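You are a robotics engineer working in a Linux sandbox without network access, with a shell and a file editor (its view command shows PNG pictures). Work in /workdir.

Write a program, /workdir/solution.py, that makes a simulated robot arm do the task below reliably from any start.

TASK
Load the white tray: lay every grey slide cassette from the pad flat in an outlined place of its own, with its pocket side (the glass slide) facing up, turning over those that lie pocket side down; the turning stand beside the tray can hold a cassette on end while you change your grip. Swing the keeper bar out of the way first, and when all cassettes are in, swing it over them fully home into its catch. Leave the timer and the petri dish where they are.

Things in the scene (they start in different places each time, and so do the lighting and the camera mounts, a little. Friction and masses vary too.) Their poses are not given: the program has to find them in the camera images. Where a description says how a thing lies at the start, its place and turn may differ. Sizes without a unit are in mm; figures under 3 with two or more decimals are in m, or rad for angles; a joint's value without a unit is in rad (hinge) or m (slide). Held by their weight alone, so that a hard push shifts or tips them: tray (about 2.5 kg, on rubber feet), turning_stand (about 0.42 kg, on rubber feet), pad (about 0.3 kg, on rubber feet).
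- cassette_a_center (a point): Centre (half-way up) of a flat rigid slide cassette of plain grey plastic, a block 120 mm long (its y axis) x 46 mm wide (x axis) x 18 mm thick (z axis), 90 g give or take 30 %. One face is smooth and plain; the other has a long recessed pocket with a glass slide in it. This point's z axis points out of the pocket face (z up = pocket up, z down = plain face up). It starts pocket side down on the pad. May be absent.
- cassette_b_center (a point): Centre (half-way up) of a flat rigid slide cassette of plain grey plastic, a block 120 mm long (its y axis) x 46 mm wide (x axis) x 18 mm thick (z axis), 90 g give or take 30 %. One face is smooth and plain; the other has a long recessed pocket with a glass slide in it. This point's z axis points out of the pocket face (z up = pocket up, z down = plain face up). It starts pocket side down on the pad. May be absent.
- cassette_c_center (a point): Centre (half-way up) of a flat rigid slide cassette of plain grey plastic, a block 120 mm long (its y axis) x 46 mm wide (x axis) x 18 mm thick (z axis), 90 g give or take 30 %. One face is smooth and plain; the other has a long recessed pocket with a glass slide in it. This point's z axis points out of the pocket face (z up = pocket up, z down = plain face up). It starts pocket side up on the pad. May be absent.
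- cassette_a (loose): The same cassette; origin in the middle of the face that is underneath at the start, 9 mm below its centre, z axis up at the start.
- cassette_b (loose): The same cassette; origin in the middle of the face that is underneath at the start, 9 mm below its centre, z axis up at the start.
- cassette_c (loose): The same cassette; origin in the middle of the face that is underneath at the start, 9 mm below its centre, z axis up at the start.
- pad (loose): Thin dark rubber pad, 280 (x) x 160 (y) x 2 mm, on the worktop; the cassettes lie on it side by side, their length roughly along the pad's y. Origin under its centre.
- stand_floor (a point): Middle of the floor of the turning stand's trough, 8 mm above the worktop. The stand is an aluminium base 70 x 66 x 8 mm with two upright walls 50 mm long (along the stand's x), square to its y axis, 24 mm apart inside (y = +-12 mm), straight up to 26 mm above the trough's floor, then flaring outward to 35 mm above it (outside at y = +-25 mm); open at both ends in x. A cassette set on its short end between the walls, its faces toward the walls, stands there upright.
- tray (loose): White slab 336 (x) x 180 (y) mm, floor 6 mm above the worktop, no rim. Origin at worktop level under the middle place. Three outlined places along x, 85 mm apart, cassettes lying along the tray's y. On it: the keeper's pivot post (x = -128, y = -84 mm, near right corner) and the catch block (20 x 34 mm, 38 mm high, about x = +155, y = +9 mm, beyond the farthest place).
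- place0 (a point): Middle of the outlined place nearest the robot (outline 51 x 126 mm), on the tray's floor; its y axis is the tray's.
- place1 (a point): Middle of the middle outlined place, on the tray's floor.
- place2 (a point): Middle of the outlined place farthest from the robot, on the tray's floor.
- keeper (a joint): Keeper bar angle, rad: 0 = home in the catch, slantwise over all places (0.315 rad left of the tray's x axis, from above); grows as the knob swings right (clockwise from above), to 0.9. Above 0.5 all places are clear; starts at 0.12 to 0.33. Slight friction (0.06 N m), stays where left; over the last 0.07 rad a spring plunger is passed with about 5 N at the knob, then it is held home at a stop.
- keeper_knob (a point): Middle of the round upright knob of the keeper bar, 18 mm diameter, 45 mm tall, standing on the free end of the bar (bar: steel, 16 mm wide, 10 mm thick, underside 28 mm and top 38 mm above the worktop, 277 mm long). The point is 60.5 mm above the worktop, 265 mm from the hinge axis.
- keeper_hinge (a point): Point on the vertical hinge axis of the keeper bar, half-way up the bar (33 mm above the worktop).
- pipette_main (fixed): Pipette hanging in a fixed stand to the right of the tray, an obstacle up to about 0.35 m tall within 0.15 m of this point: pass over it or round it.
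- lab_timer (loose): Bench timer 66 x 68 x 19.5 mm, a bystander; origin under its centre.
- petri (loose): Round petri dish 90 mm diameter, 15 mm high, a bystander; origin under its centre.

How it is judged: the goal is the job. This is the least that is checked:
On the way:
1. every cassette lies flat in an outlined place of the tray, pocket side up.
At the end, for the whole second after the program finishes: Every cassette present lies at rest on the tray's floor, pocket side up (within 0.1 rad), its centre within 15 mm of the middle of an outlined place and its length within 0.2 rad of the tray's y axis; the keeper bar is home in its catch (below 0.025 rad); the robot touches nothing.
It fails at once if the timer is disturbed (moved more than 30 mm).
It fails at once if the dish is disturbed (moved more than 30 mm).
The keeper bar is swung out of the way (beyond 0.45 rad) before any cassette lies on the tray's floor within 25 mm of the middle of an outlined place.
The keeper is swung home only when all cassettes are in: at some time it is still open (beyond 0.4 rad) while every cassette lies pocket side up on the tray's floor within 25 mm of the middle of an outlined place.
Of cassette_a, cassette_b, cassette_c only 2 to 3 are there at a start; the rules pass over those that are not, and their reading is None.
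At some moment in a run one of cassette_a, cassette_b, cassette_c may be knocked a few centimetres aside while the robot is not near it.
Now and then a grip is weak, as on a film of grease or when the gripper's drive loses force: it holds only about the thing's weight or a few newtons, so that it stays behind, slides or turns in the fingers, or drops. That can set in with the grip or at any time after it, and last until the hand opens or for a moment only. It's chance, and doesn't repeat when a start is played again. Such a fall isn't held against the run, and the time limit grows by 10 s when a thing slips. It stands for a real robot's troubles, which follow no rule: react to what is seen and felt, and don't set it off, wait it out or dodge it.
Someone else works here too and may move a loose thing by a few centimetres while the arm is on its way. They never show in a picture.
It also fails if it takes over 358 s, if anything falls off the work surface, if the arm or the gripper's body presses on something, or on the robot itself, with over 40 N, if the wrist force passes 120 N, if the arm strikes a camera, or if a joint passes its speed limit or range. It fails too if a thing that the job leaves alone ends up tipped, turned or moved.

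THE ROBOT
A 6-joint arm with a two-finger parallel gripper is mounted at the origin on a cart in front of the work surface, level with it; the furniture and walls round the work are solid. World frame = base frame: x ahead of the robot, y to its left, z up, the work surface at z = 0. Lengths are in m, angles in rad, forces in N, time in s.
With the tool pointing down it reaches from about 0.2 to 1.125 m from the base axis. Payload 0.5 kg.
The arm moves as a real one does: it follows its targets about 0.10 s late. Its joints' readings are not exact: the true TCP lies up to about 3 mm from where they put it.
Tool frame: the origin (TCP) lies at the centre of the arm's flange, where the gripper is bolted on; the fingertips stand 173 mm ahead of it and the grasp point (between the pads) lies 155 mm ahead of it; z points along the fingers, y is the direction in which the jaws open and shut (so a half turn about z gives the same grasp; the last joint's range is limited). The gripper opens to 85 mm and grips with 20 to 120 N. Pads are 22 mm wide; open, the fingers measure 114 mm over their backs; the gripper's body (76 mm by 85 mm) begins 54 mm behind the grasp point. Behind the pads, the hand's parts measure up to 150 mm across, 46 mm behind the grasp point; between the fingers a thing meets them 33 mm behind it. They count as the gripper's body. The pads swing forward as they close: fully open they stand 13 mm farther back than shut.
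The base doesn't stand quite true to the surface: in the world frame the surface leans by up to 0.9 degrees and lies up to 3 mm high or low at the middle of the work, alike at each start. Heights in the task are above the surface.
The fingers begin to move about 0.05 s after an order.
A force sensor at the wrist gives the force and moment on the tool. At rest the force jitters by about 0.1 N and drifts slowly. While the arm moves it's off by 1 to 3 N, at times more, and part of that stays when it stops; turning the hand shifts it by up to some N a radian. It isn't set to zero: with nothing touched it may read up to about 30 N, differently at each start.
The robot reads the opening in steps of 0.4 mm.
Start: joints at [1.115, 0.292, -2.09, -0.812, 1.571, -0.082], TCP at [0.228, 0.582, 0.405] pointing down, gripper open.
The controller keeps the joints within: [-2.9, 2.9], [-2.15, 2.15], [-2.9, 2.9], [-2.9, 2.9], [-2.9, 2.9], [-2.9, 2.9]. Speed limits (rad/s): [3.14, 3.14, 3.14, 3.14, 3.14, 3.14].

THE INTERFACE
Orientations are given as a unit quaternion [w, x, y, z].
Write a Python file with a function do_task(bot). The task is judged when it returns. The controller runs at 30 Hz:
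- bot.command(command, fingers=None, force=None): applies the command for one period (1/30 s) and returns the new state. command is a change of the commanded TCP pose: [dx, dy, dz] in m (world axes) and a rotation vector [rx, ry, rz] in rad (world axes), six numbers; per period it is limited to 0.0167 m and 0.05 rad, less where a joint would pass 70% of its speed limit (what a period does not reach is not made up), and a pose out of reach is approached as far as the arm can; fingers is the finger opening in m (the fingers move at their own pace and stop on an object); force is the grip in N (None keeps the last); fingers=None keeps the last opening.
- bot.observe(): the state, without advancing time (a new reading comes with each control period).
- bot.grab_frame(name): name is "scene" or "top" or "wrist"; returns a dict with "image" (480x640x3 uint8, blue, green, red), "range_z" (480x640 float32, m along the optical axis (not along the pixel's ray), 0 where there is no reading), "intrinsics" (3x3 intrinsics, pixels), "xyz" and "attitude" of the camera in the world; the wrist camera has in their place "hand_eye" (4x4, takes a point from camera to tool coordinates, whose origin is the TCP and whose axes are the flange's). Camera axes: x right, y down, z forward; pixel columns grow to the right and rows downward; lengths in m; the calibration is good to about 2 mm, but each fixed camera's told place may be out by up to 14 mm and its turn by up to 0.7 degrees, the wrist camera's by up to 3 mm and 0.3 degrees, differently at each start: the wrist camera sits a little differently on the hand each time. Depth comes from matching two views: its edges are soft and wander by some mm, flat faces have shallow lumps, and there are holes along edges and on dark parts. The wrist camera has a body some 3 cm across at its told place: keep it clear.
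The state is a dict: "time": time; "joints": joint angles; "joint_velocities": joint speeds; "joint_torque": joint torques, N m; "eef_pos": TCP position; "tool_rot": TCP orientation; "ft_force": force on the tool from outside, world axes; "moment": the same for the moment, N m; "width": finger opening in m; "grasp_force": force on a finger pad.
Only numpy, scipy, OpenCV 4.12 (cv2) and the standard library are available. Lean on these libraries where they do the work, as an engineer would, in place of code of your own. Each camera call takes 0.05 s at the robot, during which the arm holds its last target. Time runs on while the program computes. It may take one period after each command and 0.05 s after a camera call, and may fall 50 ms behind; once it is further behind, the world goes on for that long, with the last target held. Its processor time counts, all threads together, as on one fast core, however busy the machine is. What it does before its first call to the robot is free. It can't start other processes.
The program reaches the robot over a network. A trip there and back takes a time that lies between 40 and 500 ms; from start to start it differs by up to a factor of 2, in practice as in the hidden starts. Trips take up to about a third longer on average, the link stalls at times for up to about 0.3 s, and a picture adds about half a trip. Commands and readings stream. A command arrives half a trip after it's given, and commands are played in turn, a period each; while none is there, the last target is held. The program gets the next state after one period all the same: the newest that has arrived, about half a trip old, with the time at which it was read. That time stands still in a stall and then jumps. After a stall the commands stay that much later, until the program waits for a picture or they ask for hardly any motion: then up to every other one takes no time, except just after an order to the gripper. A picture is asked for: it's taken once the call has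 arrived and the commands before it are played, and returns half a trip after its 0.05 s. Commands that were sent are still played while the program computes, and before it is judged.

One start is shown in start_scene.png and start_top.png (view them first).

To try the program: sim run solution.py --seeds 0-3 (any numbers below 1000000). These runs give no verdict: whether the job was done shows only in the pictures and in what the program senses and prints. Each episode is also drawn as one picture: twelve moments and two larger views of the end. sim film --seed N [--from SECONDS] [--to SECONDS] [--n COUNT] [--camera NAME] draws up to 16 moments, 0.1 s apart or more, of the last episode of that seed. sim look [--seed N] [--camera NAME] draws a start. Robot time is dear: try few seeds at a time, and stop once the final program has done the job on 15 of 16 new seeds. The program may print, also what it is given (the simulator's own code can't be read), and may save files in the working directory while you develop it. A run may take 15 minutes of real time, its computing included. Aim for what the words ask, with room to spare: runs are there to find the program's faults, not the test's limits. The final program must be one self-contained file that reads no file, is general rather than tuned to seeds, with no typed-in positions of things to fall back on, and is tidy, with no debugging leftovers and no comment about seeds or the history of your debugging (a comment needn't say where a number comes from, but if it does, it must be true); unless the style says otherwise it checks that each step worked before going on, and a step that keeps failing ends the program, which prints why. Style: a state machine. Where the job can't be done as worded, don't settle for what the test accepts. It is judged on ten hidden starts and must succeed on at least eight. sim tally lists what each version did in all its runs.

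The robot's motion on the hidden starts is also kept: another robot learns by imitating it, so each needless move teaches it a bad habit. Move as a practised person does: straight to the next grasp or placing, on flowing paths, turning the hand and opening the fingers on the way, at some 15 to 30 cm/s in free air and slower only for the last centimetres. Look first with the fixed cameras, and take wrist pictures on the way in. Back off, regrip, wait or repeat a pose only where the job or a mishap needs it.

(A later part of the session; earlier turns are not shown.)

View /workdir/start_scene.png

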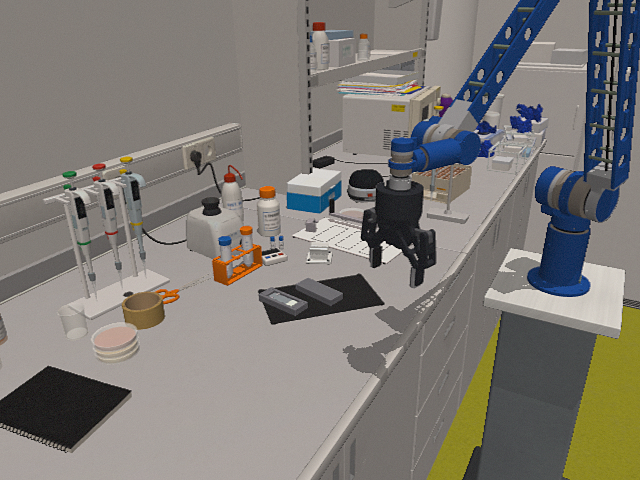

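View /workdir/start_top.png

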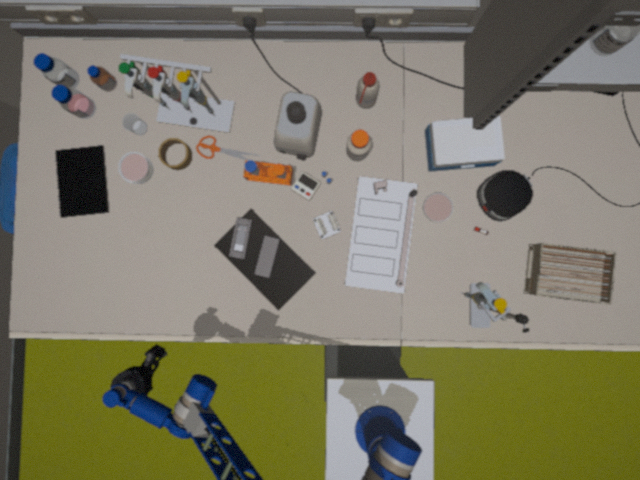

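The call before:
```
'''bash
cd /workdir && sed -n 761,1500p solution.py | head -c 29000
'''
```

```text
        return [Box(c.pose, HALF) for c in self.cassettes if c is not without and not c.lost]

    def obstacles(self, without=None):
        return self.fixtures() + self.cassette_boxes(without)

    def off_place(self, cassette):
        x, y, _ = apply(inv(self.tray), cassette.pose[:3, 3])
        return min(np.hypot(x - place, y) for place in PLACES)

    def is_crowded(self, cassette):
        lying = abs(cassette.pose[2, 1]) < 0.9
        return lying and box_distance(apply(cassette.pose, CASSETTE_POINTS), self.obstacles(cassette)).min() < 0.022

    def is_placed(self, cassette):
        local = inv(self.tray) @ cassette.pose
        allowed = 0.005 if self.keeper > KEEPER_CLEAR else 0.008        # a closed bar makes the fits coarser
        return (cassette.face_known and not cassette.lost and self.off_place(cassette) < allowed
                and abs(local[0, 1]) < 0.07 and local[2, 2] > np.cos(0.06)
                and abs(local[2, 3] - TRAY_FLOOR - HALF[2]) < 0.004)

    def in_stand(self, cassette):
        return np.linalg.norm((cassette.pose - self.stand)[:2, 3]) < 0.04

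    def waiting(self):
        return [c for c in self.cassettes if not self.is_placed(c)]

    def update_tray(self, view):
        tray = locate_tray(view, self.tray)
        if tray is None:
            return False
        for cassette in filter(self.is_placed, self.cassettes):
            cassette.pose = tray @ inv(self.tray) @ cassette.pose
        self.tray = tray
        return True

    def update_keeper(self, view):
        level = view.valid & (view.normals[..., 2] > 0.7)
        angle = measure_keeper(view.points[level], self.tray, 0.003)
        if angle is not None:
            self.keeper = angle
        return angle is not None

    def update_stand(self, view):
        stand = locate_stand(view, self.stand)
        if stand is not None:
            self.stand = stand
            self.rough.discard("stand")
        return stand is not None

    def update_cassettes(self, view, tray_seen=False, also_expected=()):
        """Bring the cassettes up to date from a picture; returns those that were seen."""
        z = view.points[..., 2]
        candidates = view.valid & (z > 0.0095) & (z < 0.3) & (view.range < 0.55)
        points = view.points[candidates]
        nearest = np.min([np.linalg.norm(points - c.pose[:3, 3], axis=1) - 0.3 * c.lost for c in self.cassettes], 0)
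        wanted = (nearest < 0.16) & (box_distance(points, self.fixtures()) > 0.003)
        high = wanted & (points[:, 2] > 0.03)
        wanted[high] = self.clutter.distance(points[high]) > 0.004
        candidates[candidates] = wanted
        found = detect_cassettes(view, candidates, [c.pose for c in self.cassettes if not c.lost] + list(also_expected))
        found = [T for T in found if np.mean(self.clutter.distance(apply(T, CASSETTE_POINTS)) < 0) < 0.5]
        seen = self.identify(view, found, tray_seen) if found else []
        solid = cv2.morphologyEx(candidates.astype(np.uint8), cv2.MORPH_OPEN, np.ones((3, 3))) > 0
        points = view.points[solid & (view.range < 0.35) & (z > 0.013) & (z < 0.06)]
        self.strays = thin(points[box_distance(points, self.obstacles()) > 0.006], 1500)
        return seen

    def identify(self, view, found, tray_seen):
        """Give each pose found to the nearest known cassette, or else to a lost one."""
        gaps = np.array([[distance(c.pose, T) for T in found] for c in self.cassettes])
        lost = np.array([[c.lost] for c in self.cassettes])
        cost = np.minimum(np.where(lost, 0.05 + 0.1 * gaps, gaps), 0.12)
        seen, offsets = [], []
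        for i, j in zip(*linear_sum_assignment(cost)):
            if cost[i, j] >= 0.12:
                continue
            cassette, T = self.cassettes[i], found[j]
            seen.append(cassette)
            if self.is_placed(cassette) and not tray_seen and gaps[i, j] < 0.02:
                continue        # only a picture that also shows the tray can judge so small a shift
            if cassette in self.rough and gaps[i, j] < 0.03:
                offsets.append((T - cassette.pose)[:2, 3])
            self.rough.discard(cassette)
            side, agreement = pocket_side(view, T), T[:3, 2] @ cassette.pose[:3, 2]
            cassette.face_known = side != 0 or (cassette.face_known and not cassette.lost and abs(agreement) > 0.7)
            cassette.pose = T if (side or agreement) > 0 else T @ FLIP
            cassette.lost = False
        if offsets:
            self.correct_rough(shift(*np.mean(offsets, 0)))
        return seen

    def correct_rough(self, top_camera_error):
        if "stand" in self.rough:
            self.stand = top_camera_error @ self.stand
        for cassette in self.rough - {"stand"}:
            cassette.pose = top_camera_error @ cassette.pose
        self.rough.clear()

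    def clearance(self, hands, opening, boxes, held=None):
        """Per hand pose, the least gap from hand, wrist and load to things, and to what they lie on."""
        spheres = hand_spheres(opening)
        if held is not None:
            spheres = np.vstack([spheres, np.c_[apply(held, CASSETTE_POINTS), np.zeros(len(CASSETTE_POINTS))]])
        centres = spheres[:, :3] @ hands[:, :3, :3].transpose(0, 2, 1) + hands[:, None, :3, 3]
        arm = np.nan_to_num(solve_arm(hands)[1])
        centres, radii = np.concatenate([centres, arm], 1), np.r_[spheres[:, 3], [ARM_RADIUS] * arm.shape[1]]
        things = box_distance(centres, boxes)
        bulky = radii > 0.01
        things[:, bulky] = np.minimum(things[:, bulky], self.clutter.distance(centres[:, bulky]))
        things[:, ::3] = np.minimum(things[:, ::3], self.clutter.distance(centres[:, ::3]) + Clutter.MARGIN)
        floor = np.minimum(centres[..., 2], box_distance(centres, moved(self.tray, TRAY_SLAB)))
        return np.min(things - radii, 1), np.min(floor - radii, 1)


# ---------------------------------------------------------------- planning

Grasp = namedtuple("Grasp", "hand width penalty")       # hand pose in the cassette's frame
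Target = namedtuple("Target", "pose kind penalty")      # kind: "tray", "stand" or "back" where it lay
Plan = namedtuple("Plan", "cost cassette grasp target pick put pick_opening put_opening")
Nudge = namedtuple("Nudge", "cost first last opening drags result")     # result: the cassette's new pose
Leg = namedtuple("Leg", "pose speed fingers", defaults=(FREE_SPEED, None))


def all_grasps():
    """Grips across the width or, for a cassette on its edge, across the thickness."""
    # lean in degrees, offset along the length, penalty in seconds
    styles = [(0, 0.0, 0.0), (0, 0.025, 1.0), (0, 0.045, 1.6), (35, 0.028, 1.2), (35, 0.045, 2.2),
              (25, 0.028, 2.0), (45, 0.028, 2.0), (45, 0.045, 2.8)]
    grasps = []
    for (jaw, face), side, end, turn, (degrees, offset, penalty) in itertools.product(
            ((0, 2), (2, 0)), (-1, 1), (-1, 1), (-1, 1), styles):
        if offset == 0 and end < 0:
            continue
        lean, width = np.radians(degrees), 2 * HALF[jaw]
        out, along, y = side * np.eye(3)[face], end * np.eye(3)[1], turn * np.eye(3)[jaw]
        z = -np.cos(lean) * out - np.sin(lean) * along
        corner = fingertip(width) * np.cos(lean) + 0.011 * np.sin(lean)
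        height = max(corner + 0.0035 - HALF[face], HALF[face] - 0.012)
        hand = pose(np.c_[np.cross(y, z), y, z], offset * along + height * out)
        grasps.append(Grasp(hand, width, penalty + 4.0 * (jaw == 2)))
    return grasps


GRASPS = all_grasps()


def squared_in_jaws(held):
    """A cassette's measured pose in the hand, made square to the pads and centred between them."""
    across = held[:3, np.argmax(np.abs(held[1, :3]))]
    turn = np.cross(across, (0, np.sign(across[1]), 0))
    if np.linalg.norm(turn) > 0.1:
        return held
    held = twist(np.r_[0, 0, 0, turn]) @ held
    return shift(y=-held[1, 3]) @ held


def targets_for(scene, cassette, grasp):
    """The places that the cassette can reach pocket up in this grip, and the stand."""
    wrist = apply(grasp.hand, np.array([0, 0, -PINCH]))
    targets = []
    if cassette.face_known and wrist[2] > 0.1 and scene.keeper > KEEPER_CLEAR:
        # An upright hand fills the far place, where a leaning one would come near the knob.
        upright = wrist[2] > 0.95 * PINCH
        targets += [Target(scene.tray @ planar(x, 0, yaw, TRAY_FLOOR + HALF[2]), "tray", -8 * x * upright)
                    for x in PLACES for yaw in (0, np.pi)]
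    up = np.copysign(1, wrist[1])
    on_end = pose([[1, 0, 0], [0, 0, -up], [0, up, 0]], (0, 0, STAND_FLOOR + HALF[1]))
    blind = (on_end @ grasp.hand)[2, 0] > 0.2       # with the camera above the hand the stand is hidden
    return targets + [Target(scene.stand @ planar(0, 0, yaw) @ on_end, "stand", 12.0 + 3.0 * blind)
                      for yaw in (0, np.pi)]


def stray_gap(scene, hand, opening):
    """Room between the fingers, on their way in to this pose, and whatever else the camera saw there."""
    fingers = [Box(hand @ shift(0, side * (opening / 2 + 0.007), fingertip(opening) - 0.025),
                   np.array([0.011, 0.007, 0.025])) for side in (-1, 1)]
    gaps = np.sort(box_distance(scene.strays, fingers))
    return gaps[5] if len(gaps) > 5 else np.inf


def best_opening(scene, hands, width, boxes):
    """(gap, jaw opening) that leaves the fingers most room at these poses."""
    best = (-np.inf, None)
    for play in (0.022, 0.014, 0.009, 0.006):
        gap, floor = scene.clearance(hands, width + play, boxes)
        gap = min(gap.min(), stray_gap(scene, hands[0], width + play))
        if floor.min() > 0.001 and gap > best[0] + 0.0005:
            best = (gap, width + play)
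        if best[0] > 0.008:
            break
    return best


def room_to_grip(scene, cassette, at, grasp):
    hands = np.array([at @ grasp.hand @ shift(z=-back) for back in (0, 0.012, 0.03)])
    return best_opening(scene, hands, grasp.width, scene.obstacles(cassette) + [Box(at, HALF)])


def room_to_put(scene, cassette, grasp, target):
    others = scene.obstacles(cassette) if target.kind == "tray" else scene.cassette_boxes(cassette)
    column = np.vstack([apply(shift(z=z) @ target.pose, CASSETTE_POINTS) for z in (0, 0.015, 0.03)])
    if target.kind != "back" and box_distance(column, others).min() < 0.003:
        return -np.inf, None
    return room_to_grip(scene, cassette, target.pose, grasp)


@contextmanager
def imagined(cassette, at):
    real, cassette.pose = cassette.pose, at
    try:
        yield
    finally:
        cassette.pose = real


def options_for(scene, cassettes, kinds=("tray", "stand")):
    return [(c, g, t) for c in cassettes for g in GRASPS if -(c.pose @ g.hand)[2, 2] > np.cos(MAX_LEAN)
            for t in targets_for(scene, c, g) if t.kind in kinds]


def onward_cost(scene, cassette, target, hand):
    """Seconds from leaving a cassette in the stand to laying it in the tray, at most 10."""
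    with imagined(cassette, target.pose):
        plan = best_plan(scene, hand, options_for(scene, [cassette], ["tray"]))
    return min(plan.cost, 10.0) if plan else 10.0


def best_plan(scene, hand, options, holding=False):
    """The quickest (cassette, grasp, target) option with room for the hand, or None."""
    if not options:
        return None
    picks = np.array([hand if holding else c.pose @ g.hand for c, g, _ in options])
    puts = np.array([t.pose @ g.hand for _, g, t in options])
    costs = np.array([g.penalty + t.penalty for _, g, t in options])
    possible = reachable(puts) & (reachable(picks) | holding)
    if not possible.any():
        return None
    costs[~possible] = np.inf
    costs[possible] += travel_times(hand[None], picks[possible]) + travel_times(picks[possible], puts[possible])
    best, pick_room, onward = None, {}, {}
    for i in np.argsort(costs):
        cassette, grasp, target = options[i]
        if costs[i] >= (best.cost if best else np.inf):
            break
        cost = costs[i]
        if target.kind == "stand" and not holding:
            key = tuple(np.rint(np.r_[target.pose[:2, 2], puts[i, :2, 1]] * 2))
            if key not in onward:
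                onward[key] = onward_cost(scene, cassette, target, puts[i])
            cost += max(onward[key] - 4.0, 0)
        if best and cost >= best.cost:
            continue
        key = (cassette, id(grasp))
        if key not in pick_room:
            pick_room[key] = (np.inf, None) if holding else room_to_grip(scene, cassette, cassette.pose, grasp)
        pick_gap, pick_opening = pick_room[key]
        if pick_gap < 0.001:
            continue
        put_gap, put_opening = room_to_put(scene, cassette, grasp, target)
        cost += sum(800 * max(0.004 - gap, 0) for gap in (pick_gap, put_gap))
        if put_gap >= 0.001 and (best is None or cost < best.cost):
            best = Plan(cost, cassette, grasp, target, picks[i], puts[i], pick_opening, put_opening)
    return best


def plan_move(scene, hand, cassettes):
    return best_plan(scene, hand, options_for(scene, cassettes))


def nudges_along(scene, hand, cassette, course, length):
    """Ways to move a cassette along the course's x axis: push it from behind, or drag it by its rims."""
    outline = apply(inv(course) @ cassette.pose, CASSETTE_POINTS)
    step = shift(*length * course[:2, 0])
    lengthwise = np.arctan2(cassette.pose[1, 1], cassette.pose[0, 1])
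    for drags, turn, lean in itertools.product((False, True), (0, np.pi), (0, 0.35)):
        if drags and abs(cassette.pose[2, 2]) < 0.98:
            continue
        opening = 0.02 if drags else 0.0
        corner = fingertip(opening) * np.cos(lean) + 0.011 * np.sin(lean)
        if drags:
            first = hand_poses([*cassette.pose[:3, 3] + (0, 0, HALF[2] + corner), lengthwise + turn, lean, 0])
            last, lifted = step @ first, shift(z=0.008)
        else:
            last = step @ course @ hand_poses([outline[:, 0].min() - 0.011, 0,
                                               max(outline[:, 2].min(), 0.002) + corner + 0.007, turn, lean, 0])
            first, lifted = shift(*-(length + 0.008) * course[:2, 0]) @ last, np.eye(4)
        hands = np.array([lifted @ first, shift(z=0.03) @ first, lifted @ last])
        if reachable(hands).all() and np.min(scene.clearance(hands, opening, scene.obstacles(cassette))) > 0.002:
            cost = travel_times(hand[None], hands[:1])[0] + 30 * length + 3 * lean + 3 * drags
            yield Nudge(cost, first, last, opening, drags, step @ cassette.pose)


def plan_nudge(scene, hand, cassette, may_drag):
    """The quickest nudge that makes room to grip the cassette; failing that any nudge, or None."""
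    points = apply(cassette.pose, CASSETTE_POINTS)
    boxes = scene.obstacles(cassette) + moved(scene.tray, TRAY_SLAB)
    lengthwise = np.arctan2(cassette.pose[1, 1], cassette.pose[0, 1])
    nudges = []
    for quarter, length in itertools.product(range(4), (0.028, 0.042, 0.06)):
        course = planar(*cassette.pose[:2, 3], lengthwise + quarter * np.pi / 2)
        swept = np.vstack([points + share * length * course[:3, 0] for share in (0.5, 1)])
        crowding = min(box_distance(points, boxes).min(), 0) - box_distance(swept, boxes).min()
        if crowding < 0.003 and scene.clutter.distance(swept).min() > 0.005:
            ways = [way for way in nudges_along(scene, hand, cassette, course, length) if may_drag or not way.drags]
            nudges += sorted(ways, key=lambda way: way.cost)[:1]
    nudges.sort(key=lambda nudge: nudge.cost)
    for nudge in nudges:
        with imagined(cassette, nudge.result):
            plan = plan_move(scene, nudge.last, [cassette])
        if plan and plan.pick_opening > plan.grasp.width + 0.012:
            return nudge
    return nudges[-1] if nudges else None


def route(scene, start, goal, opening, cassette=None, held=None):
    """Legs to the goal: straight if that is clear, else the lowest arch that is."""
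    a, b = hand_coordinates(start), hand_coordinates(goal)
    line = a + np.linspace(0, 1, 13)[:, None] * (b - a)
    gone = np.linalg.norm(line[:, :3] - a[:3], axis=1)
    boxes, best = scene.obstacles(cassette), (-np.inf, None)
    for level in np.r_[0, np.arange(0.0, 0.2, 0.025) + min(a[2], b[2]) + 0.025]:
        path = line.copy()
        knots = [0, 3, 9, 12]
        path[knots[1:3], 2] = np.maximum(line[knots[1:3], 2], level)
        path[:, 2] = np.interp(np.arange(13), knots, path[knots, 2])
        hands = hand_poses(path)
        gaps = np.minimum(*scene.clearance(hands, opening, boxes, held))
        wanted = np.minimum(0.02, np.minimum(min(gaps[0], 0.004) + 0.2 * gone, min(gaps[-1], 0.004) + 0.2 * gone[::-1]))
        spare = np.min((gaps - wanted)[1:-1])
        if spare > best[0] + 0.002 or spare >= 0:
            best = (spare, hands[knots[1:]])
        if spare >= 0:
            break
    return [Leg(T) for T in best[1]]


def pick_lookout(plan):
    """Just short of the grip; an upright hand stays back a little so that the camera sees past it."""
    upright = -plan.pick[2, 2] > 0.95
    return plan.pick @ shift(-0.02 * upright, 0, -0.06)


def put_lookout(plan, wider):
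    """Above the target, with room for the cassette to swing down; `wider` steps up for a better view."""
    x, y, z, yaw, lean, roll = hand_coordinates(plan.put)
    hanging = HALF[1] + abs(plan.grasp.hand[1, 3])
    if plan.target.kind == "stand":
        x, y, lean = x + 0.008 * np.cos(yaw), y + 0.008 * np.sin(yaw), max(lean, 0)
        z = max(z, hanging) + STAND_DEPTH + 0.025
    else:
        z = max(z + 0.055, hanging + 0.022)
    return hand_poses([x, y, z + 0.025 * wider, yaw, lean * 0.6 ** wider, roll])


def overview(scene, spot, yaw, height):
    """An upright hand whose camera has the spot in the middle of the field that the fingers leave free."""
    bearing = np.arctan2(spot[1], spot[0])
    yaw = bearing + np.clip(wrap(yaw - bearing), -2.5, 2.5)
    hands = hand_poses([[spot[0] - 0.05 * np.cos(yaw), spot[1] - 0.05 * np.sin(yaw), z, yaw, 0, 0]
                        for z in height + np.arange(0, 0.17, 0.02)])
    return hands[np.argmax(np.minimum(scene.clearance(hands, 0.08, scene.obstacles())[0], 0.015))]


def knob_hand(scene, angle, style):
    """The hand on the keeper's knob at this angle, turned and leaning by `style`.

    It slides down the knob towards the catch: that presses the tray on to its feet while the
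    plunger is passed, where a hand that rose would lighten the tray and shove it along.
    """
    return scene.keeper_frame(angle) @ hand_poses([KNOB_ARM, 0, np.interp(angle, (0, 0.2), (0.060, 0.075)), *style, 0])


def knob_style(scene, start, end):
    """Hand upright and jaws across the bar if the arm has room for that; else leaning out of the way."""
    styles = np.radians([(0, 0), (0, 12), (35, 15), (0, 22), (35, 25), (35, 35), (50, 35)])
    gaps = []
    for style in styles:
        hands = np.array([shift(z=z) @ knob_hand(scene, angle, style)
                          for angle in np.linspace(start, end, 3) for z in (0, 0.06)])
        gaps.append(min(scene.clearance(hands, KNOB_OPENING, moved(scene.stand, STAND))[0].min(), 0.012))
        if gaps[-1] >= 0.012:
            break
    return styles[np.argmax(gaps)]


# ---------------------------------------------------------------- the arm

class Arm:
    """Smooth, force-watched motion of the pinch point, the gripper, and the wrist camera."""

    def __init__(self, bot):
        self.bot, self.state = bot, bot.observe()
        self.bench = np.eye(4)                  # bench frame in the world
        # The commanded TCP pose in the world. At the start the readings sag a little below it.
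        self.command = planar(*START_TCP[:2], yaw_of(self.flange()), START_TCP[2]) @ FLIP
        self.resync()
        self.free_force = self.state["ft_force"]
        self.opening = self.state["width"]      # as last ordered
        self.holding = None                     # width of the thing in the jaws
        self.exit = []                          # legs that lead clear of the last contact
        self.camera_fix = camera_offset(bot.grab_frame("wrist"), self.opening)

    def flange(self):
        return quaternion_pose(self.state["tool_rot"], self.state["eef_pos"])

    def resync(self):
        """At rest in free air: adopt the measured pose if the controller has cut commands short."""
        if distance(self.command, self.flange()) > 0.006 or angle_between(self.command, self.flange()) > 0.03:
            self.command = self.flange()

    def to_hand(self, flange):
        return inv(self.bench) @ flange @ shift(z=PINCH)

    @property
    def hand(self):
        return self.to_hand(self.command)

    @property
    def measured_hand(self):
        return self.to_hand(self.flange())

    @property
    def free_pose(self):
        return self.exit[-1].pose if self.exit else self.hand

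    def step(self, hand=None, fingers=None, force=None):
        change = np.zeros(6)
        if hand is not None:
            flange = self.bench @ hand @ shift(z=-PINCH)
            turn = Rotation.from_matrix(flange[:3, :3] @ self.command[:3, :3].T).as_rotvec()
            change, self.command = np.r_[flange[:3, 3] - self.command[:3, 3], turn], flange
        if fingers is not None:
            self.opening = fingers
        self.state = self.bot.command(change, fingers, force)

    def hold(self, seconds, until=lambda: False):
        for _ in range(round(seconds * RATE)):
            if until():
                return True
            self.step()
        return until()

    def load(self):
        return np.linalg.norm(self.state["ft_force"] - self.free_force)

    def trajectory(self, legs):
        """Hand coordinates per period with the corners rounded, and the finger orders by period."""
        poses = np.array([self.hand] + [leg.pose for leg in legs])
        times = np.cumsum(np.r_[0, 1e-3 + travel_times(poses[:-1], poses[1:], [leg.speed for leg in legs])])
        if np.isnan(times[-1]):
            raise Mishap("a pose is out of reach", "carry" if self.holding else "decide")
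        window = np.hanning(14)[1:-1]
        # A free move brakes gently, so that the arm is steady when it stops for a picture.
        braking = min(0.5, times[-1]) if legs[-1].speed == FREE_SPEED else 1e-3
        ticks = np.arange(2 - len(window), np.ceil((times[-1] + braking / 2) * RATE) + len(window)) / RATE
        ticks -= np.clip(ticks - times[-1] + braking / 2, 0, braking) ** 2 / (2 * braking)
        path = np.column_stack([np.convolve(np.interp(ticks, times, column), window / window.sum(), "valid")
                                for column in hand_coordinates(poses).T])
        orders = {int(t * RATE) + len(window) // 2: leg.fingers
                  for t, leg in zip(times, legs) if leg.fingers is not None}
        return path, orders

    def move(self, legs, limit=BUMP_FORCE):
        """Follow the legs in one flowing motion; raises Bump or Dropped after stopping."""
        path, orders = self.trajectory(self.exit + legs)
        if self.exit and self.holding is None:
            self.hold(1.5, lambda: self.state["width"] > self.opening - 0.004)
        self.exit = []
        limit = max(limit, self.load() + 8)
        for i, hand in enumerate(hand_poses(path)):
            self.step(hand, orders.get(i))
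            if self.load() > limit:
                self.back_off(path[:i + 1])
                raise Bump
            if self.holding and self.state["width"] < self.holding - 0.008:
                where = self.measured_hand
                for j in np.cumsum(np.linspace(1, 0, 9)[1:-1]):
                    self.step(hand_poses([np.interp(i + j, np.arange(len(path)), column) for column in path.T]))
                self.holding = None
                raise Dropped(where)

    def back_off(self, path):
        """Retrace the path to 15 mm before the point where the hand was when it felt the contact."""
        stuck = self.measured_hand[:3, 3]
        gaps = np.linalg.norm(path[:, :3] - stuck, axis=1)
        before = np.flatnonzero(gaps[:np.argmin(gaps)] > 0.015)
        for hand in hand_poses(path[before[-1] if len(before) else 0:])[::-1]:
            self.step(hand)

    def press(self, force):
        """Creep down until the fingertips bear this force; returns how far that was."""
        start = self.hand
        for depth in np.arange(0, 0.006, 0.003 / RATE):
            if self.state["ft_force"][2] - self.free_force[2] > force:
                break
            self.step(shift(z=-depth) @ start)
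        return depth

    def grip(self, width, force):
        """Close the jaws; True if they stop on something of this width."""
        self.step(fingers=0.0, force=force)
        readings = {}

        def stopped():
            readings[self.state["time"]] = self.state["width"]
            last = list(readings.values())[-3:]
            return len(last) == 3 and np.ptp(last) < 0.0005 and last[-1] < width + 0.003

        self.hold(2.0, stopped)
        self.holding = width if abs(self.state["width"] - width) < 0.004 else None
        return self.holding is not None

    def release(self, opening, exit_legs):
        """Order the jaws open; the next move waits for them and leaves along the exit legs."""
        self.step(fingers=opening)
        self.holding, self.exit = None, exit_legs

    def look(self, scene):
        """A wrist picture at rest, levelled on the worktop and with the hand itself masked out."""
        self.hold(0.17)
        frame = self.bot.grab_frame("wrist")
        self.state = self.bot.observe()
        if np.abs(self.state["joint_velocities"]).max() > 0.03:
            self.hold(1.0, lambda: np.abs(self.state["joint_velocities"]).max() < 0.02)
        self.resync()
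        self.free_force = self.state["ft_force"]
        view = View(frame, self.measured_hand @ self.camera_fix @ shift(z=-PINCH) @ frame["hand_eye"], 2)
        x, y, z = np.moveaxis(apply(inv(self.measured_hand), view.points), 2, 0)
        jaw = self.state["width"] / 2
        fingers = (z < 0.018) & (np.abs(x + 0.003) < 0.018) & (np.abs(np.abs(y) - jaw - 0.02) < 0.0215)
        view.valid &= ~fingers & (z > -0.032)
        view.find_normals()
        bare = (beyond_tray(view.points, scene.tray) > 0.03) & (view.range < 0.6) & (view.normals[..., 2] > 0.9)
        if bare.any():
            bare &= view.brightness > 0.5 * np.percentile(view.brightness[bare], 85)
        self.bench = self.bench @ inv(view.level(bare, (0.008, 0.004, 0.002, 0.0012, 0.0012)))
        return view


# ---------------------------------------------------------------- the job

class Job:
    """The state machine: each state is a method that returns the name of the next."""

    TRIES, TIME_LIMIT = 6, 330.0

    def __init__(self, bot):
        self.bot, self.arm = bot, Arm(bot)
        self.scene = self.plan = None
        self.mishaps = Counter()        # per state, since the last progress
        self.most_placed = 0
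        self.origin = None              # where the held cassette was taken from
        self.poor_views = 0             # of the held cassette and its target, in a row

    def run(self):
        state = "survey"
        while state != "done":
            try:
                state = getattr(self, state)()
            except Mishap as mishap:
                print(f"{self.arm.state['time']:.1f} s, {state}: {mishap}")
                self.mishaps[state] += 1
                if self.mishaps[state] >= self.TRIES:
                    return self.give_up(f"{state} keeps failing: {mishap}")
                state = mishap.resume
            if state != "done" and self.arm.state["time"] > self.TIME_LIMIT:
                return self.give_up("out of time")
        print(f"Done after {self.arm.state['time']:.1f} s: {len(self.scene.cassettes)} cassettes in, keeper home.")

    def give_up(self, why):
        print("Stopped:", why)
        if self.arm.exit:
            self.arm.move([], np.inf)

    def travel(self, goal, opening=None):
        """Go to a pose in free air, setting the jaws on the way."""
        arm = self.arm
        if arm.holding:
            legs = route(self.scene, arm.free_pose, goal, arm.holding, self.plan.cassette, inv(self.plan.grasp.hand))
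        else:
            legs = route(self.scene, arm.free_pose, goal, opening)
            legs[0] = legs[0]._replace(fingers=opening)
        try:
            arm.move(legs)
        except Bump:
            arm.exit = [Leg(shift(z=0.04) @ arm.hand, NEAR_SPEED)]
            raise Mishap("bumped into something on the way", "carry" if arm.holding else "decide") from None

    def survey(self):
        self.scene = Scene(self.bot.grab_frame("top"), self.arm.hand)
        return "decide"

    def decide(self):
        scene = self.scene
        placed = len(scene.cassettes) - len(scene.waiting())
        if placed > self.most_placed:
            self.most_placed, self.mishaps = placed, Counter()
```

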